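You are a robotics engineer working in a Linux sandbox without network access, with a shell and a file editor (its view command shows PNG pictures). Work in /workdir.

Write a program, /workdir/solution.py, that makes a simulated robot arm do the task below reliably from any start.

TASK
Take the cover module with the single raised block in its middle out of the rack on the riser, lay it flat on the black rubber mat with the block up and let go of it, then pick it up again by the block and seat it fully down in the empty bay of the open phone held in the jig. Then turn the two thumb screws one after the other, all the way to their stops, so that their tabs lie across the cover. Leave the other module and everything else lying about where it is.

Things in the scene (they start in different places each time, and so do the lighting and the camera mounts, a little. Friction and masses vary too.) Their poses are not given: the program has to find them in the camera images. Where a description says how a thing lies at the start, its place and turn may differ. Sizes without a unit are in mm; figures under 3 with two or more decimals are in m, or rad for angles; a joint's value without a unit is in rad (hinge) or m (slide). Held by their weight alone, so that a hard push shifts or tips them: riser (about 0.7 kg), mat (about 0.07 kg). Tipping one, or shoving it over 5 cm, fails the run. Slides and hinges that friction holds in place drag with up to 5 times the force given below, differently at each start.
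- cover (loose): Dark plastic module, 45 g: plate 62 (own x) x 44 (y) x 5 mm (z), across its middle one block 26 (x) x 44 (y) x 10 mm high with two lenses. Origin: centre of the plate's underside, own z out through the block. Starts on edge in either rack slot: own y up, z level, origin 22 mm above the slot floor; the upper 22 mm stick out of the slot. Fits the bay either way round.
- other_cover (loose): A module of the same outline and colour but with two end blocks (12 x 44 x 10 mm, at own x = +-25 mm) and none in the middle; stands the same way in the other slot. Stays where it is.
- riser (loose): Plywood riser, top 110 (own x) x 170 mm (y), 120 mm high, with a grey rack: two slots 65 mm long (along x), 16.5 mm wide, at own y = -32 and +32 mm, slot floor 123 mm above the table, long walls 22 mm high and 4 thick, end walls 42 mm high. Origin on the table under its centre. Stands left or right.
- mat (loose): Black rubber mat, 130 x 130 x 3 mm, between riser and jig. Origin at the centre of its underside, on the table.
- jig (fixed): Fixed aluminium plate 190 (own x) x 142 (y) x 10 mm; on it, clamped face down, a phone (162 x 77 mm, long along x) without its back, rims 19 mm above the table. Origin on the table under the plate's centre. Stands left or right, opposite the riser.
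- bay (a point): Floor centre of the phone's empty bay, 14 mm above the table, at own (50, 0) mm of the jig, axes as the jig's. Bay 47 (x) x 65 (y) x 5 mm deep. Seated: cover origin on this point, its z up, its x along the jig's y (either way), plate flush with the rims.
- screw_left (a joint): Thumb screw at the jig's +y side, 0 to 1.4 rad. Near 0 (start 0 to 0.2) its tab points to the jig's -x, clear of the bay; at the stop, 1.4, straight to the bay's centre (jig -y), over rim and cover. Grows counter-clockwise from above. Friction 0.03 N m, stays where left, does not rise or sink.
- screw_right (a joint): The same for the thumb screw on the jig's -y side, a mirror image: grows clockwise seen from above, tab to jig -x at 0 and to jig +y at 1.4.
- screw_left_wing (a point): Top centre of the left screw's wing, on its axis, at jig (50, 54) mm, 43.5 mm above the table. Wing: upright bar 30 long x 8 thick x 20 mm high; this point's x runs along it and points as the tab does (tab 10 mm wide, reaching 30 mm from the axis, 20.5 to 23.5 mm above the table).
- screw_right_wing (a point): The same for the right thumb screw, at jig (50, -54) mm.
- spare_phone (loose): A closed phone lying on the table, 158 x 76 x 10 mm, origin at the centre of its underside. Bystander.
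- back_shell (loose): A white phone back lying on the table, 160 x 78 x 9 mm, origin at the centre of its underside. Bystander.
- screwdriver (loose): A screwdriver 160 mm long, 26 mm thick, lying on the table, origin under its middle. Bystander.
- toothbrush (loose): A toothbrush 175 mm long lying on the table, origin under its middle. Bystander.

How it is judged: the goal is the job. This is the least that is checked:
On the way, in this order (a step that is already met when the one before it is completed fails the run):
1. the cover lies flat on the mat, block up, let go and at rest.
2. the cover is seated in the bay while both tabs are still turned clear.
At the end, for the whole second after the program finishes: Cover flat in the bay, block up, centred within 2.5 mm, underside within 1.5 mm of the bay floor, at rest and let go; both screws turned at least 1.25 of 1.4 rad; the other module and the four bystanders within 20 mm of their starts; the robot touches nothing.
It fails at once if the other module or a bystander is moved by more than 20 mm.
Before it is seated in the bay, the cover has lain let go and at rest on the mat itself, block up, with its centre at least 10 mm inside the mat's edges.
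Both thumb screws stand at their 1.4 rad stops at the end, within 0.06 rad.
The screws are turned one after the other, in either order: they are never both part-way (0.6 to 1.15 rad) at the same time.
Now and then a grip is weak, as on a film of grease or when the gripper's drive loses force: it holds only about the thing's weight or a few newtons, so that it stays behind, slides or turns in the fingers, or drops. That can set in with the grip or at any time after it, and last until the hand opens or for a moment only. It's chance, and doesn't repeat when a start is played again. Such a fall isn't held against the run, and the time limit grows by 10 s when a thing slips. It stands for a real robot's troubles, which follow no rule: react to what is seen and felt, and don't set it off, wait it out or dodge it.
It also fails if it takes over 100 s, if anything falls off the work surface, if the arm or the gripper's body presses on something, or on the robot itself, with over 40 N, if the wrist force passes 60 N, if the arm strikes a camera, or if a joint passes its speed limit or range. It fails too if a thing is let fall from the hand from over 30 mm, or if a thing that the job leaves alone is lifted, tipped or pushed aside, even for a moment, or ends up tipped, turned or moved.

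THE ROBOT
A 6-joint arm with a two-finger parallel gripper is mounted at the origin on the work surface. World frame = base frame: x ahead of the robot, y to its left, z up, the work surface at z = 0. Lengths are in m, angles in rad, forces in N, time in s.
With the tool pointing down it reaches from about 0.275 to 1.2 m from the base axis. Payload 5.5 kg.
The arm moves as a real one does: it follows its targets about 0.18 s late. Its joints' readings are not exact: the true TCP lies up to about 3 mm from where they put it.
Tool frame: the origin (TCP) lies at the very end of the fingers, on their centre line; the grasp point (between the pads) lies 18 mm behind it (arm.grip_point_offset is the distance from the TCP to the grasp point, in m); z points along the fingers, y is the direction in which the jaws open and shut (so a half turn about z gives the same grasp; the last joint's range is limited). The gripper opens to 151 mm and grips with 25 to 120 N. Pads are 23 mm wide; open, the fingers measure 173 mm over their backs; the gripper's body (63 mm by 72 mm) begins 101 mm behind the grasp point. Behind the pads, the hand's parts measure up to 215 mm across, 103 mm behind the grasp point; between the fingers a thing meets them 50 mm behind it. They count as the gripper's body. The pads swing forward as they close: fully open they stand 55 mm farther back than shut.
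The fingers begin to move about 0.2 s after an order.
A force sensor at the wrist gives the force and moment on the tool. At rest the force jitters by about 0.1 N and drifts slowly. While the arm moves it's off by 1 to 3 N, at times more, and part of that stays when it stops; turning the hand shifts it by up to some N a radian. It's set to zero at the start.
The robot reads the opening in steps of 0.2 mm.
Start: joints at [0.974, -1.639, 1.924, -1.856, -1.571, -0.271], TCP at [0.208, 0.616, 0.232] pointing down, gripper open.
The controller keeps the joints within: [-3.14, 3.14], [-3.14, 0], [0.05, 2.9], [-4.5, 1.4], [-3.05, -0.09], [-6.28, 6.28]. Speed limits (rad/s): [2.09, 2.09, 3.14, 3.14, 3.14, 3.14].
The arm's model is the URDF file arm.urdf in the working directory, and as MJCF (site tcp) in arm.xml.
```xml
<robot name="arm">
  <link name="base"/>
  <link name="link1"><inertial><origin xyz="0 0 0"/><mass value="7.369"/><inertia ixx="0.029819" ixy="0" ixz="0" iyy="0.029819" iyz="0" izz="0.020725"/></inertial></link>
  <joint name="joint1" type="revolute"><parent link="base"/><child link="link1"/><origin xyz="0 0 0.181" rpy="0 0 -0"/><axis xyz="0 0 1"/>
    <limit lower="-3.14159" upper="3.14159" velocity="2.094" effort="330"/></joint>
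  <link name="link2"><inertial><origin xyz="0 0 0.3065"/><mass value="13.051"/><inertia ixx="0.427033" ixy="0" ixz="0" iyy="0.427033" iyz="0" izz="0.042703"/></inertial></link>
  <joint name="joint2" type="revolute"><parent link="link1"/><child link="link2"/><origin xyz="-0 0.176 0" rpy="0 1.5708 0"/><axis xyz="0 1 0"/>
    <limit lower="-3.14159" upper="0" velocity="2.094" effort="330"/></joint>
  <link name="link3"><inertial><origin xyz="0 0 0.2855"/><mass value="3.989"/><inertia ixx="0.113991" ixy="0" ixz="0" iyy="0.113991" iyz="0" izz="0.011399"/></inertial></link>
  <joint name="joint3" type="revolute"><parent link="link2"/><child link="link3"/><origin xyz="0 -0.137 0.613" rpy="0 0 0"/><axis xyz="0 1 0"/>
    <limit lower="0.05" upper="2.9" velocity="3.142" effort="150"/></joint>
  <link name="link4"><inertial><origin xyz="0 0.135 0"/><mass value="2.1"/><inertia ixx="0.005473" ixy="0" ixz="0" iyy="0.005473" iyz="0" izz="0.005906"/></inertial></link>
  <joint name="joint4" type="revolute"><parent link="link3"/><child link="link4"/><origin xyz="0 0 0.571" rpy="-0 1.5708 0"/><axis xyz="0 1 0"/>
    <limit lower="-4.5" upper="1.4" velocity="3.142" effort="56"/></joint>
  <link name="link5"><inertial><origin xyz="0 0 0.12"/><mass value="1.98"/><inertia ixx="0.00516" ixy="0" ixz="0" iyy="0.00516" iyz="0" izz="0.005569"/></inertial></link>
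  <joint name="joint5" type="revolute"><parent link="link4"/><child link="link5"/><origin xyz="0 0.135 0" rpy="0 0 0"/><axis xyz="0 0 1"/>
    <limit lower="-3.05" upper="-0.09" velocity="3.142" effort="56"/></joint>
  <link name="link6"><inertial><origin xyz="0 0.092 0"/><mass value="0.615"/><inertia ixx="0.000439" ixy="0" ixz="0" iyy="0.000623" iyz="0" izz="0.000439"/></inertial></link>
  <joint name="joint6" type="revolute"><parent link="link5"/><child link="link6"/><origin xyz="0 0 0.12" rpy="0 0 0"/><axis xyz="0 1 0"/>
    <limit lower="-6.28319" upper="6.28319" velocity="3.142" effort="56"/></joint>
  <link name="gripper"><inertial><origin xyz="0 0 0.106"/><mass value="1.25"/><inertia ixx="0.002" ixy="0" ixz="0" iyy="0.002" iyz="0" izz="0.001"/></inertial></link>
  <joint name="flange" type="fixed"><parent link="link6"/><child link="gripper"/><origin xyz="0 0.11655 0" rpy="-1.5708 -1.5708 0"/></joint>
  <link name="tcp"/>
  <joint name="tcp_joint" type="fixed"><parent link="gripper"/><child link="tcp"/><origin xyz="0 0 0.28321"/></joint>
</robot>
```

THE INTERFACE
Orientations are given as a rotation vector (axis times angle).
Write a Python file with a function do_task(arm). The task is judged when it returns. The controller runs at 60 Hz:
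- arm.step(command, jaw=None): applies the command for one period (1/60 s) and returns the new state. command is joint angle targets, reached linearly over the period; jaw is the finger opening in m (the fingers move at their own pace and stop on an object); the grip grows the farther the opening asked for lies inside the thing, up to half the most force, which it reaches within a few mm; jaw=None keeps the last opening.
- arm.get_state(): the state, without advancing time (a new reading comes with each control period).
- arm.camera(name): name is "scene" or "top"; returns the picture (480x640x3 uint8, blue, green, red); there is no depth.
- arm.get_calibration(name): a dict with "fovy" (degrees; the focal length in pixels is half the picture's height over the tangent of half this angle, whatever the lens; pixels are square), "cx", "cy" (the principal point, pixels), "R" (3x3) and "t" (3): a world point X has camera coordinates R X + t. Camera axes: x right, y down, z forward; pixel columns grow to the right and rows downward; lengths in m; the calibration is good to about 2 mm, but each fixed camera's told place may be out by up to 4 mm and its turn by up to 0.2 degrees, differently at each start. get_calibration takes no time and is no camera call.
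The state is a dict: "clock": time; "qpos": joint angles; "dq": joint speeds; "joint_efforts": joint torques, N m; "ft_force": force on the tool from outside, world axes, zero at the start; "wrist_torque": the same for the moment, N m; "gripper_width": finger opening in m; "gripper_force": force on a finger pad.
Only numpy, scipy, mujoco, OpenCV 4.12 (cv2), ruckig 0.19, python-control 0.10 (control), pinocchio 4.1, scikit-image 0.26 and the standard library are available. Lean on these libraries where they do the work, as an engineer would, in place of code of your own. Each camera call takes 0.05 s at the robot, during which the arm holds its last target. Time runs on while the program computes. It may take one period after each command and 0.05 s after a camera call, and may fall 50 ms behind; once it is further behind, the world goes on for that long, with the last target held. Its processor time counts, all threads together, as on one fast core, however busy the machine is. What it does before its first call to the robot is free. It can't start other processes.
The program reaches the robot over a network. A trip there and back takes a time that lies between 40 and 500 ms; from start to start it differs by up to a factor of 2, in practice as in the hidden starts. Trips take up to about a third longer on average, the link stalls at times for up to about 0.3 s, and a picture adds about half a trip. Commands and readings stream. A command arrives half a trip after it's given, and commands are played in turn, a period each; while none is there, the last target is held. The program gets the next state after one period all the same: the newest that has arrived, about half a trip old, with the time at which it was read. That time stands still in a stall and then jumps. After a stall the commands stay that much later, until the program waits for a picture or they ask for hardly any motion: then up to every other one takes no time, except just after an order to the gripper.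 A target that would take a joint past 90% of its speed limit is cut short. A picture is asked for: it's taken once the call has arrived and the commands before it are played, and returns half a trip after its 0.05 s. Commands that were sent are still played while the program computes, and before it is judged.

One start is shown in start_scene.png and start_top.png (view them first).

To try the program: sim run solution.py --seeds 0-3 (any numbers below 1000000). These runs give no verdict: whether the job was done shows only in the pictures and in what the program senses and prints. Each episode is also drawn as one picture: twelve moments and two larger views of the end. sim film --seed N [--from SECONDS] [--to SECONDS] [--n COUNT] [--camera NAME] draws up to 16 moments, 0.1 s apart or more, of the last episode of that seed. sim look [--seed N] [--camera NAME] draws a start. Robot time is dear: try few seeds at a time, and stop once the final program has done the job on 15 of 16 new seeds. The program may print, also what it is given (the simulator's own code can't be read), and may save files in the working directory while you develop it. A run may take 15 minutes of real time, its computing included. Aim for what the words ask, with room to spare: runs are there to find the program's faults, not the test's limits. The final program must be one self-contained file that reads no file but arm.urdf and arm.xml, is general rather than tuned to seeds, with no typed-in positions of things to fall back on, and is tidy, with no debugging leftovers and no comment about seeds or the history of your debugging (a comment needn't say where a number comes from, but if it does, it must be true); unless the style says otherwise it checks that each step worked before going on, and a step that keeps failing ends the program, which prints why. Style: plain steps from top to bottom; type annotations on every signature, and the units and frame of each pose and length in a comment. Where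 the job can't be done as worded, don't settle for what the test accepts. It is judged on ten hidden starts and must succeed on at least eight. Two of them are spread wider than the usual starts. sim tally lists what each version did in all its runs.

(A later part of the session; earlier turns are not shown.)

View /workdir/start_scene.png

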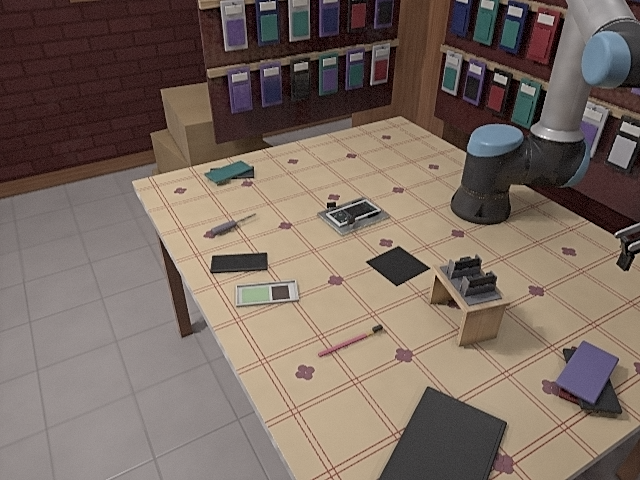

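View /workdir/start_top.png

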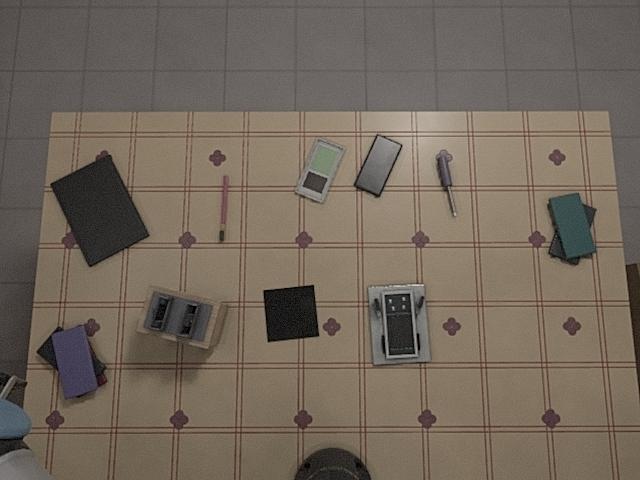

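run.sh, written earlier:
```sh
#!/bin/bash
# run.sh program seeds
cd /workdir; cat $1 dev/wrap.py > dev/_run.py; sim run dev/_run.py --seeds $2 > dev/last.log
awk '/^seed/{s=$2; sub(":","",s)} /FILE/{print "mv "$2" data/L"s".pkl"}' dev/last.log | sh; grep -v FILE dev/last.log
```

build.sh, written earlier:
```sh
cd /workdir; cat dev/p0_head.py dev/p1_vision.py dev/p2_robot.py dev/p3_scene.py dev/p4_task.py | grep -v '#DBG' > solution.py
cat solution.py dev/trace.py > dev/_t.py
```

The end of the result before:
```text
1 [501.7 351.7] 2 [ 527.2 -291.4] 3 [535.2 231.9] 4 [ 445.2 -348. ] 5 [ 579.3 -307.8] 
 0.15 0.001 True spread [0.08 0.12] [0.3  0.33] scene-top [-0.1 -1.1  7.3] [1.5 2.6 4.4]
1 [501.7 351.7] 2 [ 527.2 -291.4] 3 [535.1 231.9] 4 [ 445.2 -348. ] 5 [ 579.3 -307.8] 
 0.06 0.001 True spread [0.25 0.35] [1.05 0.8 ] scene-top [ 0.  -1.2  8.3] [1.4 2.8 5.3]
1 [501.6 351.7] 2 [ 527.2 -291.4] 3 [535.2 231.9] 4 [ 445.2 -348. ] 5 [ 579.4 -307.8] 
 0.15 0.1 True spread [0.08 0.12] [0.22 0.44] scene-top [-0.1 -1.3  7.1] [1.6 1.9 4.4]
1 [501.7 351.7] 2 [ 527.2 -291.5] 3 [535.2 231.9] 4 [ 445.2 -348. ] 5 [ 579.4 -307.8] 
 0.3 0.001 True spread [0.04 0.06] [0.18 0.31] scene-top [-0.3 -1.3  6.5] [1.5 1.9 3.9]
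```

```bash
cd /workdir; python - <<'E'
s=open('dev/p1_try.py').read().replace("import os\n","",1)
s=s.replace("RIDGE=float(os.environ.get('RIDGE',1e-3));SCALE=float(os.environ.get('SCALE',.06))\n","").replace("RIDGE","0.05").replace("SCALE","0.1")
s=s.replace('''    The faces' shades are free (linear least squares), so the fit does not depend on the lighting.
''','''    Gauss-Newton with Cauchy weights. The faces' shades are free (linear least squares), so the fit
    does not depend on the lighting.
''')
open('dev/p1_vision.py','w').write(s)

s=open('dev/p0_head.py').read()
s=s.replace('''    """A step did not work; the message says why."""
''','''    """A step did not work; the message says why."""


class Mishap(StepFailed):
    """The cover slipped or is not where it was expected: worth another look and another try."""
''')
open('dev/p0_head.py','w').write(s)

s=open('dev/p2_robot.py').read()
s=s.replace('raise StepFailed(f"the pads do','raise Mishap(f"the pads do').replace('raise StepFailed("the cover has slipped','raise Mishap("the cover has slipped')
s=s.replace("lead: float = 0.0007, limit: float = 1.8","lead: float, limit: float = 2.2")
s=s.replace("gone + lead))","gone + lead, distance + 0.0005))")
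s=s.replace("range(round((2 + distance / lead) / PERIOD))","range(round((2 + distance / lead) / PERIOD))")
open('dev/p2_robot.py','w').write(s)

s=open('dev/p3_scene.py').read()
s=s.replace('''    row, column = np.unravel_index(np.argmax(cv2.GaussianBlur(change, (0, 0), 0.02 / PLAN_STEP)), change.shape)
''','''    change = cv2.GaussianBlur(change, (0, 0), 0.02 / PLAN_STEP)
    DBG.append(round(float(change.max()),4))  #DBG
    if change.max() < 0.003:
        raise StepFailed("the cover is neither in its slot nor to be seen on the table")
    row, column = np.unravel_index(np.argmax(change), change.shape)
''')
s=s.replace('''    stance, pose, _ = trials[0]
''','''    stance, pose, _ = trials[0]
    if np.all(np.abs((inv(scene.riser) @ pose)[:2, 3]) < (0.055 + 0.04, 0.085 + 0.04)):
        raise StepFailed("the cover lies too close to the riser for the hand to get at it")
''')
open('dev/p3_scene.py','w').write(s)

s=open('dev/p4_task.py').read()
s=s.replace('raise StepFailed("the fingertips','raise Mishap("the fingertips').replace('''raise StepFailed("the cover's corner''','''raise Mishap("the cover's corner''').replace('raise StepFailed("the cover does not come','raise Mishap("the cover does not come')
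s=s.replace("                except StepFailed as why:","                except Mishap as why:").replace("        except StepFailed as why:\n            print(f\"Looking","        except Mishap as why:\n            print(f\"Looking")
a=s.index("def mat_spot"); b=s.index("def shorter_turn")
s=s[:a]+'''def mat_spot(scene: Scene) -> Array:
    """The middle of the mat's top as the arm finds it. Its -y points outwards and past the riser: the way the hand can lean."""
    dx, dy = (scene.riser - scene.mat)[:2, 3]
    heading = np.arctan2(dy, dx) % np.pi
    return scene.reach(above(on_table(*scene.mat[:2, 3], heading), MAT_TOP))


'''+s[b:]
s=s.replace("before = goal @ shift(z=-0.035)","before = goal @ shift(z=-0.05)")
s=s.replace("robot.feel(-Z, 0.016)","robot.feel(-Z, 0.016, 0.001)")
a=s.index("    robot.jaw = grasp.width - 0.0008"); b=s.index("def carry_to_mat")
s=s[:a]+'''    robot.move(above(goal, 0.02))
    robot.check_hold()
    free = robot.force()
    robot.jaw = grasp.width - 0.0008  # a light grip lets a cover that has sagged slide back when it lands early
    robot.move(above(goal, 0.003))
    robot.settle()
    if (robot.force() - free)[2] < 8:
        robot.feel(-Z, 0.006, 0.0013)
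    robot.check_hold()
    robot.open_to(grasp.opening)
    robot.move(robot.target @ shift(z=-0.05))


'''+s[b:]
s=s.replace("turn(X, -0.085)","turn(X, -0.13)").replace("corner[0] + 0.004, corner[1] - 0.004","corner[0] + 0.0045, corner[1] - 0.0055")
s=s.replace("robot.feel(-Z, 0.0045)","robot.feel(-Z, 0.0042, 0.0012)").replace("((0, 0.0012), (1, 0.0018))","((0, 0.0016), (1, 0.002))").replace("0.012, lead, 1.0)","0.014, lead, 0.8)").replace("robot.feel(-Z, 0.009)","robot.feel(-Z, 0.009, 0.0012)")
open('dev/p4_task.py','w').write(s)
s=open('dev/trace.py').read().replace("shift(z=.035)","shift(z=.05)").replace("+.0007","-.0007")
open('dev/trace.py','w').write(s)
E
sh dev/build.sh; export OMP_NUM_THREADS=1; python dev/t3.py a1 a6 2 3 4 5
cat > dev/t6.py <<'E'
import sys,pickle; sys.path.insert(0,'dev')
from t3 import *
import builtins
_am=np.argmin
for s in range(20):
    d=pickle.load(open(f'data/s{s}.pkl','rb')); V=[make_view(d[n][:2],d['cal'][n]) for n in('top','scene')]
    rec=[]
    def am(x,*a,**k): rec.append(np.array(x)); return _am(x,*a,**k)
    np.argmin=am; sc=survey(R(V)); np.argmin=_am
    V2=[make_view(d[n][2:],d['cal'][n]) for n in('top','scene')]; DBG.clear(); st,p=locate_cover(sc,V2)
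    top=replace(sc.views[0],picture=V2[0].picture,backdrop=sc.views[0].picture)
    try: changed_spot(sc,top)
    except StepFailed: pass
    print(s,sc.layout,(rec[0]-rec[0].min()).round(),DBG)
E
python dev/t6.py
```

```text
a1 28.8417 up [0.466  0.0801 0.003 ] 1.733 [219, 0.0629, [(0, 719), (0, 720), (0, 721), (1, 1144)], array([0.468, 0.08 , 0.015])] 1.66
a1 71.875 up [0.5492 0.3483 0.014 ] 1.508 [223, 0.0477, [(0, 1886), (2, 2111), (1, 2126), (1, 2131)], array([0.552, 0.348, 0.015])] 1.77
a6 15.9083 edge [0.5482 0.0791 0.025 ] 1.694 [190, 0.0436, [(2, 246), (2, 389), (2, 401), (2, 408)], array([0.564, 0.08 , 0.015])] 1.5
a6 40.6667 down [0.5547 0.0767 0.018 ] -1.442 [186, 0.0653, [(1, 137), (1, 138), (0, 252), (0, 252)], array([0.556, 0.076, 0.015])] 1.41
a6 53.5417 down [0.4468 0.0723 0.015 ] -0.72 [186, 0.0591, [(1, 274), (1, 275), (0, 454), (0, 455)], array([0.448, 0.072, 0.015])] 1.37
a6 86.275 edge [0.4583 0.0267 0.022 ] -2.364 [184, 0.006, [(2, 232), (2, 253), (2, 490), (2, 531)], array([0.46 , 0.028, 0.015])] 1.36
2 28.2833 up [ 0.5742 -0.0347  0.003 ] 1.487 [363, 0.0637, [(0, 819), (0, 822), (0, 822), (1, 1248)], array([ 0.572, -0.036,  0.015])] 1.63
2 46.975 up [ 0.574  -0.0344  0.003 ] 1.483 [357, 0.0645, [(0, 797), (0, 801), (0, 803), (1, 1226)], array([ 0.572, -0.032,  0.015])] 1.55
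3 26.9 up [ 0.5529 -0.0268  0.003 ] 1.526 [222, 0.0676, [(0, 694), (0, 695), (0, 699), (1, 1002)], array([ 0.548, -0.028,  0.015])] 1.54
4 26.9917 up [ 0.4776 -0.058   0.003 ] 1.451 [225, 0.0648, [(0, 615), (0, 616), (0, 617), (1, 958)], array([ 0.48 , -0.056,  0.015])] 1.55
5 27.3 up [ 0.5827 -0.0288  0.003 ] 1.514 [204, 0.0637, [(0, 891), (0, 894), (0, 912), (1, 1163)], array([ 0.58 , -0.032,  0.015])] 1.2
0 (-1, -1) [549. 448. 489.   0.] [-496, 0.0014]
1 (1, -1) [253.   0. 269. 348.] [-177, 0.0007]
2 (1, -1) [376.   0. 401. 432.] [-337, 0.0085]
3 (-1, -1) [ 88. 204.  98.   0.] [-431, 0.0063]
4 (1, -1) [425.   0. 447. 413.] [-268, 0.0043]
5 (-1, -1) [375. 290. 305.   0.] [-247, 0.0038]
6 (1, -1) [545.   0. 535. 336.] [-346, 0.0018]
7 (-1, -1) [294. 331. 253.   0.] [-459, 0.0023]
8 (-1, -1) [352. 188. 328.   0.] [-243, 0.0035]
9 (1, -1) [165.   0. 143. 254.] [-253, 0.0051]
10 (1, -1) [389.   0. 383. 378.] [-208, 0.0026]
11 (1, -1) [700.   0. 682. 305.] [-485, 0.0048]
12 (-1, -1) [280. 249. 251.   0.] [-521, 0.0055]
13 (1, -1) [195.   0. 140. 142.] [-263, 0.002]
14 (-1, -1) [337. 316. 273.   0.] [-400, 0.0028]
15 (1, -1) [458.   0. 405. 405.] [-116, 0.0029]
16 (-1, -1) [357. 244. 254.   0.] [-223, 0.0081]
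17 (-1, -1) [344. 157. 221.   0.] [-331, 0.0018]
18 (1, -1) [337.   0. 392. 360.] [-341, 0.0129]
19 (1, -1) [409.   0. 627. 279.] [-317, 0.0031]
```

```bash
cd /workdir; sed -i 's/cv2.blur(warmth, (5, 5))/cv2.blur(warmth, (3, 1))/; s/cv2.blur(warmth, (3, 1)) </warmth </; s/change.max() < 0.003/change.max() < 0.01/' dev/p3_scene.py; cat > dev/t7.py <<'E'
import sys; sys.path.insert(0,'dev')
from t3 import *
for s in sys.argv[1:]:
    G=groups(s); sc=survey(R(G[0][1])); raw_o=G[0][1][1].origin
    print(s,'mat',(sc.mat[:2,3]*1000).round(1),'again scene',((refine(sc.views[1],sc.mat,MAT_SHAPE)-sc.mat)[:2,3]*1000).round(1),'jig scene',((refine(sc.views[1],sc.jig,JIG_SHAPE)-sc.jig)[:2,3]*1000).round(1),'bay',((sc.jig@shift(.05))[:2,3]*1000).round(1))
    for t,v in G[1:]:
        DBG.clear(); st,p=locate_cover(sc,v)
        vs=[replace(a,picture=b.picture,backdrop=a.picture) for a,b in zip(sc.views,v)]
        o=[fit([w],[window_round(w,p,COVER_SHAPE)],p,COVER_SHAPE,8)[0] for w in vs]
        print('  ',t,DBG[1],[((q[:2,3]*1000).round(1).tolist(),round(yaw_of(q),3)) for q in [p]+o])
E
OMP_NUM_THREADS=1 python dev/t7.py a1 a6 2 3 4 5
```

```text
a1 mat [473.7  74.4] again scene [-0.2  0.4] jig scene [-1.7 -2.8] bay [551.6 348.9]
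   28.8417 0.0563 [([466.0, 80.1], 1.733), ([466.2, 80.2], 1.746), ([465.6, 80.0], 1.724)]
   71.875 0.0411 [([549.2, 348.2], 1.513), ([550.6, 349.1], 1.526), ([548.6, 347.7], 1.54)]
a6 mat [559.3  76. ] again scene [ 0. -0.] jig scene [-0.2 -2. ] bay [ 646.9 -168.9]
   15.9083 0.042 [([548.2, 79.1], 1.694), ([549.3, 79.3], 1.722), ([547.6, 78.5], 1.675)]
   40.6667 0.0653 [([554.7, 76.7], -1.442), ([555.3, 76.9], -1.441), ([554.2, 76.5], -1.446)]
   53.5417 0.0562 [([446.8, 72.3], -0.72), ([447.2, 72.7], -0.73), ([445.8, 71.5], -0.706)]
   86.275 0.0109 [([457.8, 26.1], -2.368), ([459.2, 27.3], -2.364), ([456.7, 25.4], -2.351)]
2 mat [576.8 -35.7] again scene [ 0.1 -0.3] jig scene [ 0.3 -0.9] bay [ 575.4 -304.5]
   28.2833 0.0562 [([574.2, -34.7], 1.491), ([574.7, -34.3], 1.504), ([573.6, -35.2], 1.471)]
   46.975 0.0565 [([574.0, -34.4], 1.483), ([574.5, -34.0], 1.493), ([573.2, -35.0], 1.465)]
3 mat [556.6 -24.6] again scene [ 0.1 -0.1] jig scene [-1.1 -2. ] bay [584.1 221.7]
   26.9 0.0599 [([552.9, -26.8], 1.526), ([553.2, -26.5], 1.514), ([552.1, -27.5], 1.528)]
4 mat [484.3 -61.8] again scene [-0.2 -0. ] jig scene [-0.8 -5.1] bay [ 494.3 -357.6]
   26.9917 0.0573 [([477.8, -58.1], 1.453), ([477.4, -57.8], 1.453), ([477.3, -58.6], 1.46)]
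5 mat [586.6 -30.3] again scene [-0.9  7.9] jig scene [ 2.3 -0.1] bay [ 627.2 -322.1]
   27.3 0.0564 [([582.7, -28.8], 1.514), ([582.6, -28.8], 1.512), ([583.0, -26.8], 1.486)]
```

```bash
cd /workdir; python - <<'E'
s=open('dev/p3_scene.py').read()
s=s.replace("None, cv2.INTER_LINEAR), 0.1)","None, cv2.INTER_LINEAR), 0.25)").replace("change.max() < 0.01:","change.max() < 0.011:")
a=s.index("    side.origin = "); b=s.index("\n\n\ndef support")if "\n\n\ndef support" in s else s.index("\n\ndef support")
s=s[:a]+'''    riser, riser_from_side = (row[best][0] for row in fits)

    disagreements = [riser - riser_from_side, mat - refine(side, mat, MAT_SHAPE), jig - refine(side, jig, JIG_SHAPE)]
    side.origin = side.origin + np.median(disagreements, axis=0)[:3, 3]  # bring the scene camera into line with the top one
    return Scene(views, riser, mat, jig, layouts[best], np.zeros(3))
'''+s[b:]
s=s.replace("axis=0)))\n\n    riser, riser_from","axis=0)))\n    riser, riser_from")
open('dev/p3_scene.py','w').write(s)
E
sh dev/build.sh; OMP_NUM_THREADS=1 python dev/t3.py a6 5
cat > dev/drop.sh <<'E'
#!/bin/bash
# drop.sh seed grip_index delay : let go for a moment, to exercise the recovery
cd /workdir; cat dev/_t.py > dev/_d.py; cat >> dev/_d.py <<F

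_n=[-1,None]
_grip=Robot.grip
def _g(s,w):
    _grip(s,w); _n[0]+=1
    if _n[0]==$2: _n[1]=0
Robot.grip=_g
def _tick(s,pose=None):
    if pose is not None: s.joints,s.target=s.inverse(pose,s.joints),pose
    j=s.jaw
    if _n[1] is not None:
        _n[1]+=1
        if $3<_n[1]/60<$3+${4:-0.4}: j+=0.0035
    s.state=s.arm.step(s.joints,jaw=j)
Robot.tick=_tick
F
dev/run.sh dev/_d.py $1
E
chmod +x dev/drop.sh; dev/drop.sh 7 0 0.8; dev/drop.sh 8 1 1.2
```

```text
a6 15.9083 edge [0.5483 0.0792 0.025 ] 1.693 [188, 0.0446, [(2, 241), (2, 387), (2, 397), (2, 410)], array([0.564, 0.08 , 0.015])] 1.13
a6 40.6667 down [0.5549 0.0769 0.018 ] -1.443 [181, 0.0765, [(1, 130), (1, 130), (0, 246), (0, 247)], array([0.552, 0.076, 0.015])] 1.28
a6 53.5417 down [0.4468 0.0724 0.015 ] -0.722 [180, 0.139, [(1, 264), (1, 268), (0, 446), (0, 448)], array([0.448, 0.072, 0.015])] 1.09
a6 86.275 edge [0.4578 0.0263 0.022 ] -2.369 [178, 0.0244, [(2, 228), (2, 234), (2, 494), (2, 518)], array([0.46 , 0.032, 0.015])] 1.11
5 27.3 up [ 0.5824 -0.0288  0.003 ] 1.511 [197, 0.0948, [(0, 876), (0, 880), (0, 894), (1, 1146)], array([ 0.58 , -0.032,  0.015])] 1.14
seed 7: ran (15.13 s, 1.18 s of it while the program computed)
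  peaks (forces smoothed over 0.04 s; joint_speed as a share of its limit): {'wrist_N': 5.02, 'joint_speed': 0.69}
  printed:
      0.0 survey ((-1, -1), [481.4, -189.6], [544.1, 48.6], [543.3, 340.6])
      7.3 take (0.015, [0.0, 0.0, 0.0], 17)
    Looking for the cover again: the cover has slipped out of the fingers.
    Stopped: the cover lies too close to the riser for the hand to get at it.
seed 7 drawn, picture: /workdir/pics/film_30_7.png
1 run
seed 8: ran (61.98 s, 1.34 s of it while the program computed)
  peaks (forces smoothed over 0.04 s; joint_speed as a share of its limit): {'wrist_N': 24.74, 'joint_speed': 0.7}
  printed:
      0.0 survey ((-1, -1), [451.7, 286.8], [481.9, -12.5], [475.2, -272.8])
      6.7 take (0.015, [-0.4, 2.9, -0.0], 16)
     12.2 set_down [0.0, 0.0, 0.8]
     16.3 take (0.026, [-0.4, 4.3, 0.0], 14)
    Looking for the cover again: the cover has slipped out of the fingers.
     22.9 find_cover ('up', [2.9, 26.9, 3.0], -1.539)
     30.1 take (0.044, [0.2, -1.2, -0.0], 12)
     36.3 take_by_block ([3.7, 0.5, -0.1], 13)
     47.7 seat ([-0.1, -0.9, 0.0], 'z', [0.1], 'offset', [3.4, 2.1, -0.1])
     53.2 turn_screw 1.74
     59.6 turn_screw 1.74
    Done: the cover is seated and both screws are at their stops.
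seed 8 drawn, picture: /workdir/pics/film_31_8.png
1 run
```

```bash
cd /workdir; sim film --seed 7 --from 7.4 --to 9.2 --n 16; python dev/pz.py 7 0.5 -0.08
```

View /workdir/dev/z2.png

```text
picture: /workdir/pics/part_0_7.png
```

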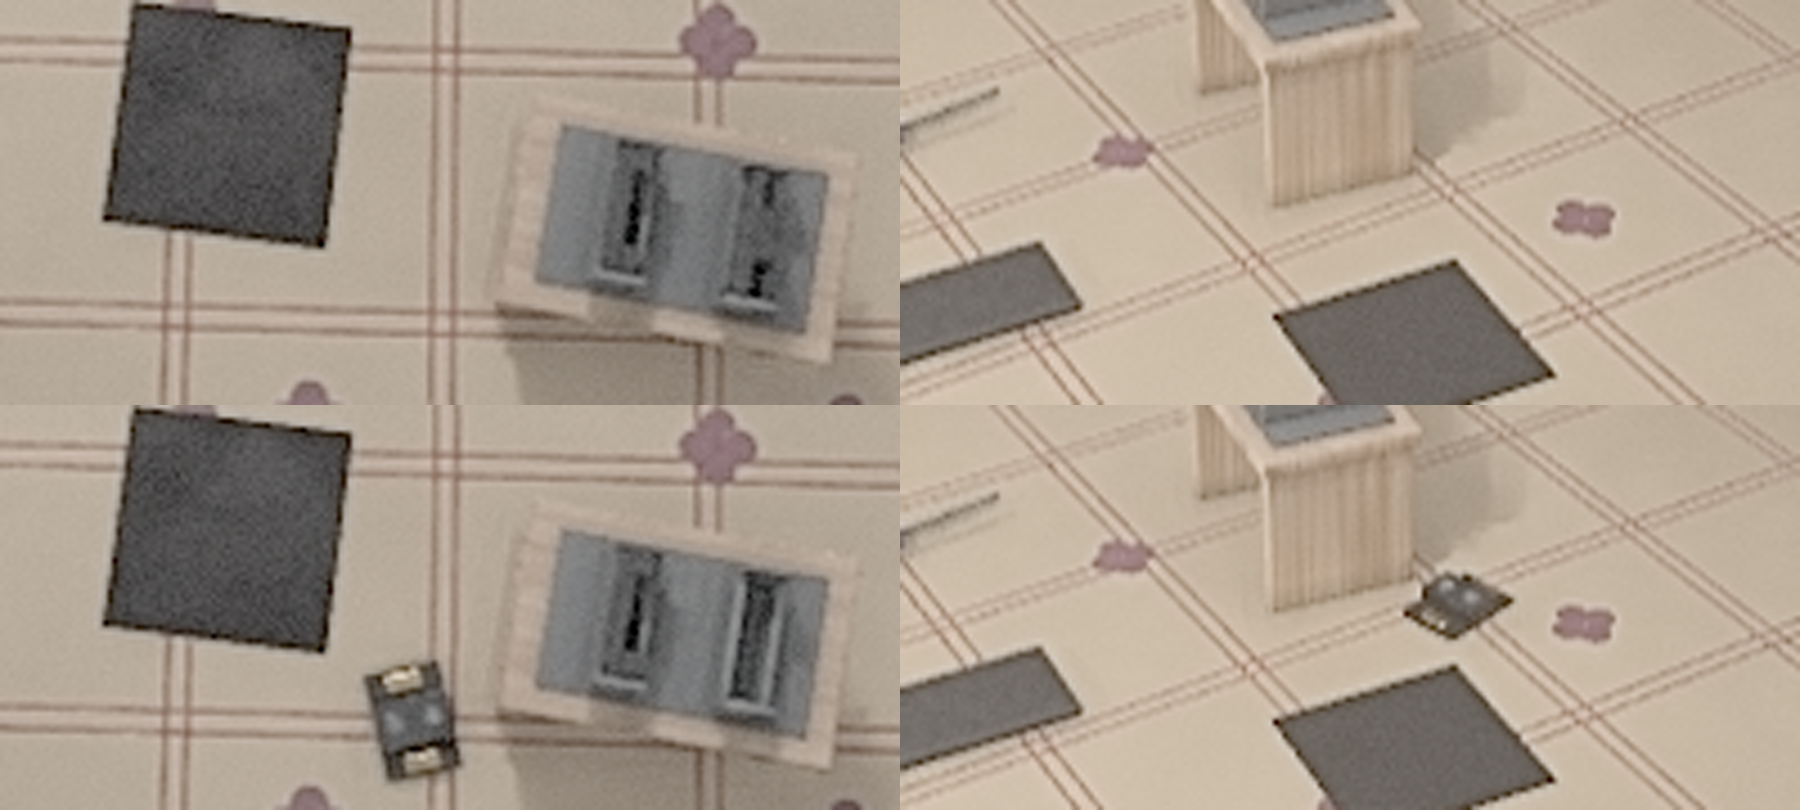

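```bash
cd /workdir; python - <<'E'
s=open('dev/p3_scene.py').read()
s=s.replace('''    if np.all(np.abs((inv(scene.riser) @ pose)[:2, 3]) < (0.055 + 0.04, 0.085 + 0.04)):
        raise StepFailed("the cover lies too close to the riser for the hand to get at it")
''','')
open('dev/p3_scene.py','w').write(s)
s=open('dev/p4_task.py').read()
a=s.index("BY_TOP_EDGE = "); b=s.index("\n\ndef at_height")
s=s[:a]+'''# For a cover on edge:
BY_TOP_EDGE = Grasp((0, 7, 7.5), -Y, Z, 0.015, 0.040)
BY_ENDS = Grasp((0, 7, 2.5), -Y, X, 0.062, 0.080)
BY_BLOCK_LEANING = Grasp((0, -5, 15), -(Y + Z) / np.sqrt(2), X, 0.026, 0.050)
# For a cover lying block up:
BY_BLOCK = Grasp((0, 0, 6.5), -Z, X, 0.026, 0.042)
BY_SIDES = Grasp((0, 0, 6), -Z, Y, 0.044, 0.064)
# For a cover lying block down:
BY_SIDES_INVERTED = Grasp((0, 0, 10), Z, Y, 0.044, 0.064)
BY_ENDS_INVERTED = Grasp((0, 0, 10), Z, X, 0.062, 0.080)
BY_ENDS_LEANING = Grasp((0, -4, 2.5), (Z - Y) / np.sqrt(2), X, 0.062, 0.082)
'''+s[b:]
s=s.replace('''def carry_to_mat(robot: Robot, scene: Scene, hold: Array, grasp: Grasp, stance: Array) -> Array:
    """Lift the gripped cover and put it on the middle of the mat in the stance it has; returns its pose there."""
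    cover = mat_spot(scene) @ stance
    if stance is not ON_EDGE:
        hold''','''def carry_to_mat(robot: Robot, scene: Scene, hold: Array, grasp: Grasp, stance: Array) -> Array:
    """Lift the gripped cover and put it on the middle of the mat; `stance` is its pose in the mat spot's frame. Returns its pose."""
    cover = mat_spot(scene) @ stance
    if abs(stance[2, 2]) > 0.5:  # lying flat
        hold''')
s=s.replace('''
# ---------------------------------------------------------------- the steps''','''
def gap_to_riser(scene: Scene, seen: Array) -> Array:
    """Level vector (m, world axes) from the nearest point of the riser's top to a cover at a seen pose."""
    place = (inv(scene.riser) @ seen)[:2, 3]
    return scene.riser[:3, :2] @ (place - np.clip(place, (-0.055, -0.085), (0.055, 0.085)))


def fetch_from_beside_riser(robot: Robot, scene: Scene, stance: Array, seen: Array) -> None:
    """Move a cover that has fallen next to the riser onto the mat as it lies, with the hand leaning away from the riser."""
    gap = gap_to_riser(scene, seen)
    if np.linalg.norm(gap) < 0.012:
        raise StepFailed("the cover has fallen under the riser, where the hand cannot get at it")
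    away = gap / np.linalg.norm(gap)
    upright = ((BY_BLOCK, BY_SIDES) if stance is BLOCK_UP else (BY_TOP_EDGE, BY_ENDS) if stance is ON_EDGE
               else (BY_SIDES_INVERTED, BY_ENDS_INVERTED))
    grasp = min(upright, key=lambda option: abs(away @ seen[:3, :3] @ option.across))
    sideways = np.cross(grasp.across, grasp.along)
    lean = np.copysign(0.3, away @ seen[:3, :3] @ sideways)  # rad
    grasp = replace(grasp, tip=tuple(grasp.tip - 4 * grasp.along), along=np.cos(lean) * grasp.along - np.sin(lean) * sideways)
    hold, _ = take(robot, scene.reach(seen), grasp, 0.02)
    robot.move(above(robot.target, 0.008), shift(*(0.05 * away + 0.02 * Z)) @ robot.target)
    carry_to_mat(robot, scene, hold, grasp, turn(Z, yaw_of(seen) - yaw_of(mat_spot(scene) @ stance)) @ stance)


# ---------------------------------------------------------------- the steps''')
s=s.replace('''            else:
                lay_on_mat''','''            elif seen[2, 3] < 0.1 and np.linalg.norm(gap_to_riser(scene, seen)) < 0.075:
                fetch_from_beside_riser(robot, scene, stance, seen)
            else:
                lay_on_mat''')
open('dev/p4_task.py','w').write(s)
E
sh dev/build.sh; dev/drop.sh 7 0 0.8; dev/drop.sh 9 3 0.8
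```

```text
seed 7: ran (62.83 s, 1.76 s of it while the program computed)
  peaks (forces smoothed over 0.04 s; joint_speed as a share of its limit): {'wrist_N': 18.28, 'joint_speed': 0.69}
  printed:
      0.0 survey ((-1, -1), [481.4, -189.6], [544.1, 48.6], [543.3, 340.6])
      7.4 take (0.015, [0.0, 0.0, 0.0], 17)
    Looking for the cover again: the cover has slipped out of the fingers.
     12.4 find_cover ('up', [-113.2, -89.5, 0.0], 1.51)
     18.3 take (0.026, [3.0, -1.0, 0.0], 15)
     23.3 set_down [0.0, 0.0, 0.4]
     25.8 find_cover ('up', [-3.4, 0.3, 3.0], 1.52)
     31.9 take (0.044, [0.8, 2.6, 0.0], 12)
     38.1 take_by_block ([3.3, -1.0, -0.3], 12)
     49.2 seat ([0.8, 1.8, 0.0], 'z', [-0.0], 'offset', [4.1, 1.5, -0.3])
     54.4 turn_screw 1.73
     60.3 turn_screw 1.73
    Done: the cover is seated and both screws are at their stops.
seed 7 drawn, picture: /workdir/pics/film_32_7.png
1 run
seed 9: ran (91.96 s, 2.83 s of it while the program computed)
  peaks (forces smoothed over 0.04 s; joint_speed as a share of its limit): {'wrist_N': 25.54, 'joint_speed': 0.7}
  printed:
      0.0 survey ((1, -1), [535.4, -274.1], [534.4, -14.0], [552.5, 277.9])
      6.8 take (0.015, [1.2, -4.7, 0.0], 14)
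     11.4 set_down [0.0, 0.0, 0.7]
     15.4 take (0.026, [0.0, -1.7, -0.0], 15)
     20.6 set_down [0.0, 0.0, 0.5]
     23.8 find_cover ('up', [0.3, -1.0, 3.0], -0.021)
     30.1 take (0.044, [-1.6, 0.0, -0.0], 15)
     36.0 take_by_block ([0.0, 0.0, -0.2], 12)
    Looking for the cover again: the cover has slipped out of the fingers.
     41.4 find_cover ('up', [69.5, 176.4, 0.0], 0.259)
     48.8 take_by_block ([-0.6, 2.2, -0.3], 17)
     52.8 set_down [0.0, 0.0, 0.9]
     55.8 find_cover ('up', [0.9, -0.6, 3.0], 0.002)
     62.2 take (0.044, [0.0, 0.0, 0.0], 12)
     68.4 take_by_block ([0.0, 0.0, -0.0], 17)
     78.9 seat ([-0.4, 3.1, 0.0], 'z', [0.0], 'offset', [-0.4, -4.7, -0.3])
     84.0 turn_screw 1.74
     89.7 turn_screw 1.73
    Done: the cover is seated and both screws are at their stops.
seed 9 drawn, picture: /workdir/pics/film_33_9.png
1 run
```

```bash
cd /workdir; dev/drop.sh 10 0 0.2; dev/drop.sh 13 0 1.05; dev/drop.sh 12 3 3.0
```

```text
seed 10: ran (72.51 s, 1.32 s of it while the program computed)
  peaks (forces smoothed over 0.04 s; joint_speed as a share of its limit): {'wrist_N': 22.66, 'joint_speed': 0.7}
  printed:
      0.0 survey ((1, -1), [533.0, 236.1], [542.1, -0.8], [457.6, -295.5])
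      6.9 take (0.015, [0.2, 0.9, -0.0], 18)
    Looking for the cover again: the cover has slipped out of the fingers.
     12.7 find_cover ('edge', [-1.3, 275.6, 145.0], 1.331)
     18.8 take (0.015, [-0.2, -0.9, 0.0], 18)
     24.0 set_down [0.0, 0.0, 0.8]
     27.9 take (0.026, [-0.2, 6.3, 0.0], 13)
     33.1 set_down [0.0, -0.0, 1.7]
     36.2 find_cover ('up', [-7.2, 2.8, 3.0], -0.0)
     42.3 take (0.044, [5.8, 0.2, 0.0], 27)
     48.5 take_by_block ([0.1, -3.0, -0.3], 17)
     59.0 seat ([-0.8, -1.6, 0.0], 'z', [0.2], 'offset', [5.9, -2.8, -0.3])
     64.2 turn_screw 1.73
     70.2 turn_screw 1.74
    Done: the cover is seated and both screws are at their stops.
seed 10 drawn, picture: /workdir/pics/film_34_10.png
1 run
seed 13: ran (91.67 s, 2.08 s of it while the program computed)
  peaks (forces smoothed over 0.04 s; joint_speed as a share of its limit): {'wrist_N': 19.26, 'joint_speed': 0.7}
  printed:
      0.0 survey ((1, -1), [485.0, -248.0], [560.2, 20.6], [501.0, 282.3])
      6.9 take (0.015, [-1.1, -4.6, 0.0], 22)
    Looking for the cover again: the cover has slipped out of the fingers.
     12.6 find_cover ('down', [-30.8, 70.1, 18.0], -0.69)
     18.9 take (0.044, [-0.4, 0.6, 0.0], 18)
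     22.8 set_down [0.0, 0.0, 3.0]
     26.6 take (0.062, [0.0, 0.0, 0.0], 19)
     32.1 set_down [0.0, -0.0, -0.9]
     37.4 take (0.015, [-0.9, 0.3, 0.0], 17)
     42.7 set_down [0.0, 0.0, 0.8]
     46.6 take (0.026, [0.0, 0.0, 0.0], 13)
     52.2 set_down [0.0, 0.0, -0.1]
     55.4 find_cover ('up', [-1.2, 0.7, 3.0], -0.013)
     61.8 take (0.044, [0.0, 0.0, 0.0], 12)
     68.0 take_by_block ([0.0, 0.0, -0.3], 17)
     78.4 seat ([-0.2, 1.5, 0.0], 'z', [0.1], 'offset', [-1.1, -4.6, -0.3])
     83.7 turn_screw 1.73
     89.4 turn_screw 1.73
    Done: the cover is seated and both screws are at their stops.
seed 13 drawn, picture: /workdir/pics/film_35_13.png
1 run
seed 12: ran (98.83 s, 1.99 s of it while the program computed)
  peaks (forces smoothed over 0.04 s; joint_speed as a share of its limit): {'wrist_N': 21.65, 'joint_speed': 0.7}
  printed:
      0.0 survey ((-1, -1), [476.6, -223.4], [570.1, 34.8], [498.8, 341.3])
      7.1 take (0.015, [-1.0, -5.0, 0.0], 23)
     11.9 set_down [0.0, 0.0, 0.5]
     15.7 take (0.026, [1.6, 4.3, 0.0], 13)
     20.7 set_down [0.0, 0.0, 1.4]
     23.9 find_cover ('up', [-6.1, -0.7, 3.0], -0.008)
     30.2 take (0.044, [3.5, -1.3, -0.0], 20)
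     36.6 take_by_block ([1.0, 2.7, -0.4], 14)
    Back to the mat for a fresh grip: the cover does not come to rest on the bay's floor.
     59.1 set_down [0.0, 0.0, 3.7]
     62.2 find_cover ('up', [-0.3, -0.0, 3.0], -0.019)
     68.5 take (0.044, [0.5, -0.2, 0.0], 15)
     74.7 take_by_block ([0.0, 0.0, -0.0], 12)
     85.7 seat ([-1.1, 1.7, 0.0], 'z', [0.2], 'offset', [4.1, -3.8, -0.4])
     90.9 turn_screw 1.73
     96.6 turn_screw 1.73
    Done: the cover is seated and both screws are at their stops.
seed 12 drawn, picture: /workdir/pics/film_36_12.png
1 run
```

```bash
cd /workdir; python dev/plot.py 12 36 60
```

View /workdir/dev/z.png

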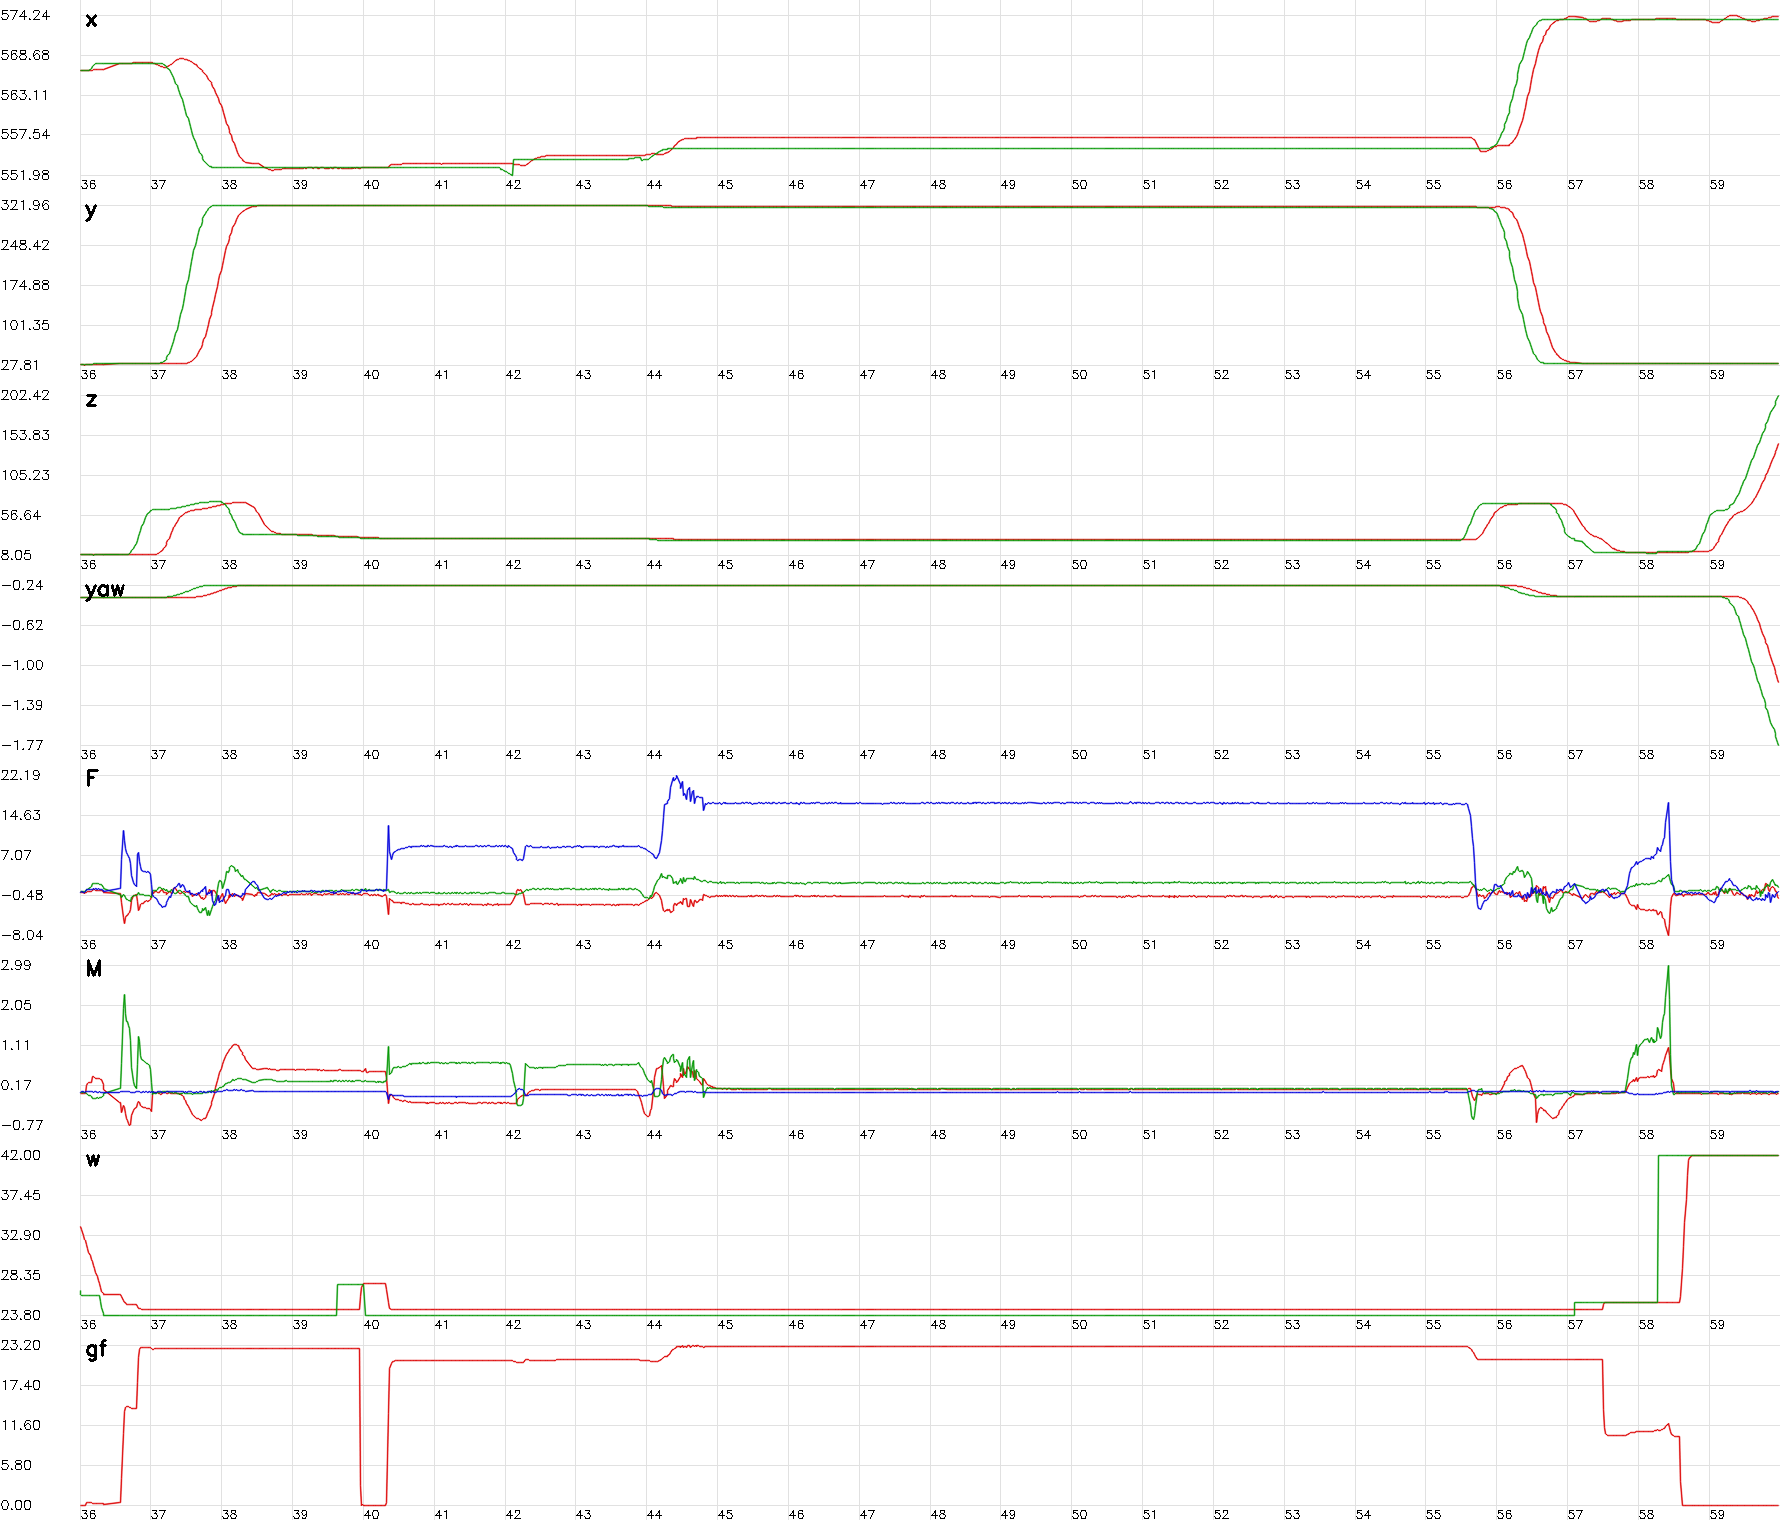

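```bash
cd /workdir; python - <<'E'
s=open('dev/p2_robot.py').read()
s=s.replace('''        for _ in range(round((2 + distance / lead) / PERIOD)):
            gone = (self.tcp()[:3, 3] - start[:3, 3]) @ direction
''','''        origin = self.tcp()[:3, 3]
        for _ in range(round((2 + 0.6 * distance / lead) / PERIOD)):
            gone = (self.tcp()[:3, 3] - origin) @ direction
''').replace("[3e-4] * 3 + [3e-3] * 3)).max() < 1, 1.5)","[3e-4] * 3 + [3e-3] * 3)).max() < 1, 1.3)")
open('dev/p2_robot.py','w').write(s)
s=open('dev/p4_task.py').read()
a=s.index("    robot.move(start)\n"); b=s.index("def fit_cover")
s=s[:a]+'''    robot.move(start)
    free = robot.resting_force()
    if robot.feel(-Z, 0.0042, 0.0012) is not None:
        raise Mishap("the cover's corner does not dip into the bay")

    centre = np.zeros(3)  # m, the bay's true middle in its estimated frame
    for axis, lead in ((0, 0.0016), (1, 0.002)):
        way = np.sign(corner[axis])
        touch = robot.feel(way * bay[:3, axis], 0.014, lead, 0.8)
        robot.check_hold()
        if touch is None or (robot.force() - free)[2] > 4:
            raise Mishap("the cover's corner does not slide freely up to the bay's wall")
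        centre[axis] = (inv(bay) @ touch @ inv(tilted))[axis, 3] - corner[axis] - way * 0.0014  # half the play
    bay = bay @ shift(*centre)

    seated = bay @ hold
    robot.move(above(seated, 0.0062))
    touch = robot.feel(-Z, 0.009, 0.0012)
    if touch is None or (touch - seated)[2, 3] > 0.0038:
        raise Mishap("the cover does not go down into the bay")
    robot.open_to(0.036)
    touch = robot.feel(-Z, 0.009, 0.0009)  # the open fingertips press the plate home
    if touch is None or abs((touch - seated)[2, 3] + plate_gap(0.036)) > 0.001:
        raise Mishap("the cover's plate is not flush with the rims")
    robot.move(above(seated, 0.035))
    return bay


'''+s[b:]
s=s.replace('''    gap = 0.0015 + pad_setback(BY_BLOCK.opening) - pad_setback(BY_BLOCK.width)  # from the open fingertips down to the plate
''','''    gap = plate_gap(BY_BLOCK.opening)
''').replace('''def take_by_block''','''def plate_gap(opening: float) -> float:
    """With the TCP at the BY_BLOCK grasp and the fingers at an opening: from the fingertips down to the plate. Both in m."""
    return (BY_BLOCK.tip[2] - 5) / 1000 + pad_setback(opening) - pad_setback(BY_BLOCK.width)


def take_by_block''')
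open('dev/p4_task.py','w').write(s)
s=open('dev/trace.py').read().replace("'z',_mm([a[0].target[2,3]-.035-(o@a[2])[2,3]-.0007]),","'flush',_mm([(_T[0]-o@a[2])[2,3]+plate_gap(.036)]),")
s+='''_T=[None]; _feel=Robot.feel
def _f(s,*a):
    _T[0]=_feel(s,*a); return _T[0]
Robot.feel=_f
'''
open('dev/trace.py','w').write(s)
E
sh dev/build.sh; dev/drop.sh 12 3 3.0;  dev/run.sh dev/_t.py 14-17
```

```text
seed 12: ran (86.03 s, 1.91 s of it while the program computed)
  peaks (forces smoothed over 0.04 s; joint_speed as a share of its limit): {'wrist_N': 20.95, 'joint_speed': 0.7}
  printed:
      0.0 survey ((-1, -1), [476.6, -223.4], [570.1, 34.8], [498.8, 341.3])
      7.1 take (0.015, [-1.0, -5.1, 0.0], 21)
     11.9 set_down [0.0, 0.0, 0.4]
     15.7 take (0.026, [1.7, 4.6, 0.0], 14)
     20.7 set_down [0.0, 0.0, 1.4]
     23.9 find_cover ('up', [-5.9, -0.9, 3.0], -0.016)
     30.2 take (0.044, [2.5, -1.0, 0.0], 27)
     36.6 take_by_block ([1.1, 3.0, -0.5], 23)
    Back to the mat for a fresh grip: the cover's corner does not dip into the bay.
     43.7 set_down [0.0, 0.0, 3.0]
     46.9 find_cover ('up', [-1.3, 0.8, 3.0], -0.018)
     53.3 take (0.044, [1.8, -0.7, -0.0], 12)
     59.3 take_by_block ([-0.0, 0.0, 0.0], 12)
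     72.4 seat ([-1.6, 1.6, 0.0], 'flush', [0.0], 'offset', [4.5, -3.8, -0.5])
     78.0 turn_screw 1.74
     83.7 turn_screw 1.73
    Done: the cover is seated and both screws are at their stops.
seed 12 drawn, picture: /workdir/pics/film_37_12.png
1 run
seed 14: ran (61.63 s, 1.62 s of it while the program computed)
  peaks (forces smoothed over 0.04 s; joint_speed as a share of its limit): {'wrist_N': 23.37, 'joint_speed': 0.7}
  printed:
      0.0 survey ((-1, -1), [521.9, -214.4], [558.7, 57.7], [569.6, 305.7])
      7.0 take (0.015, [1.1, -5.3, 0.0], 18)
     11.7 set_down [0.0, 0.0, 0.6]
     15.5 take (0.026, [0.0, 0.0, 0.0], 13)
     21.0 set_down [0.0, 0.0, -0.3]
     24.1 find_cover ('up', [-2.0, -1.6, 3.0], 0.002)
     30.5 take (0.044, [0.0, 0.0, 0.0], 15)
     37.1 take_by_block ([0.2, 1.7, -0.4], 17)
     48.6 seat ([1.6, 1.5, 0.0], 'flush', [-0.2], 'offset', [1.4, -3.6, -0.4])
     53.6 turn_screw 1.73
     59.4 turn_screw 1.74
    Done: the cover is seated and both screws are at their stops.
seed 15: ran (62.33 s, 1.16 s of it while the program computed)
  peaks (forces smoothed over 0.04 s; joint_speed as a share of its limit): {'wrist_N': 40.56, 'joint_speed': 0.7}
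  printed:
      0.0 survey ((1, -1), [420.3, 309.7], [458.7, 40.8], [378.8, -253.7])
      6.2 take (0.015, [0.5, 2.0, -0.0], 17)
     11.7 set_down [0.0, 0.0, 0.9]
     15.8 take (0.026, [-0.3, 2.3, 0.0], 13)
     21.0 set_down [0.0, 0.0, 0.2]
     24.0 find_cover ('up', [-4.2, 5.0, 3.0], -0.001)
     30.2 take (0.044, [2.1, 0.3, 0.0], 12)
     36.2 take_by_block ([0.8, -5.9, -0.1], 20)
     48.9 seat ([-2.4, 2.3, 0.0], 'flush', [0.1], 'offset', [3.5, -3.6, -0.1])
     54.1 turn_screw 1.73
     60.0 turn_screw 1.74
    Done: the cover is seated and both screws are at their stops.
seed 16: ran (65.89 s, 1.51 s of it while the program computed)
  peaks (forces smoothed over 0.04 s; joint_speed as a share of its limit): {'wrist_N': 22.09, 'joint_speed': 0.7}
  printed:
      0.0 survey ((-1, -1), [483.1, -228.4], [543.5, 47.8], [508.5, 321.3])
      8.1 take (0.015, [0.1, 1.6, -0.0], 17)
     13.1 set_down [0.0, 0.0, 0.5]
     17.3 take (0.026, [1.3, 6.1, 0.0], 15)
     22.5 set_down [0.0, 0.0, 2.0]
     25.7 find_cover ('up', [-7.3, -1.7, 3.0], -0.016)
     32.1 take (0.044, [5.5, -1.3, 0.0], 16)
     38.7 take_by_block ([0.8, 3.2, -0.4], 12)
     52.1 seat ([-0.2, 1.3, 0.0], 'flush', [-0.1], 'offset', [6.4, 3.5, -0.4])
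     57.6 turn_screw 1.74
     63.5 turn_screw 1.73
    Done: the cover is seated and both screws are at their stops.
seed 17: ran (59.98 s, 1.14 s of it while the program computed)
  peaks (forces smoothed over 0.04 s; joint_speed as a share of its limit): {'wrist_N': 24.67, 'joint_speed': 0.7}
  printed:
      0.0 survey ((-1, -1), [492.8, 278.7], [428.5, 21.2], [398.3, -239.2])
      6.1 take (0.015, [-0.1, -1.7, 0.0], 18)
     11.2 set_down [0.0, 0.0, 0.9]
     14.9 take (0.026, [1.8, 7.1, 0.0], 17)
     19.9 set_down [0.0, -0.0, 1.3]
     23.2 find_cover ('up', [-7.1, 2.9, 3.0], 0.015)
     29.1 take (0.044, [6.4, -1.5, 0.0], 15)
     35.1 take_by_block ([-0.3, -1.3, 0.1], 19)
     46.6 seat ([1.0, -0.8, 0.0], 'flush', [-0.1], 'offset', [6.0, -4.5, 0.1])
     51.7 turn_screw 1.73
     57.6 turn_screw 1.74
    Done: the cover is seated and both screws are at their stops.
seed 14 drawn, picture: /workdir/pics/film_41_14.png
seed 15 drawn, picture: /workdir/pics/film_41_15.png
seed 16 drawn, picture: /workdir/pics/film_41_16.png
seed 17 drawn, picture: /workdir/pics/film_41_17.png
4 run
```

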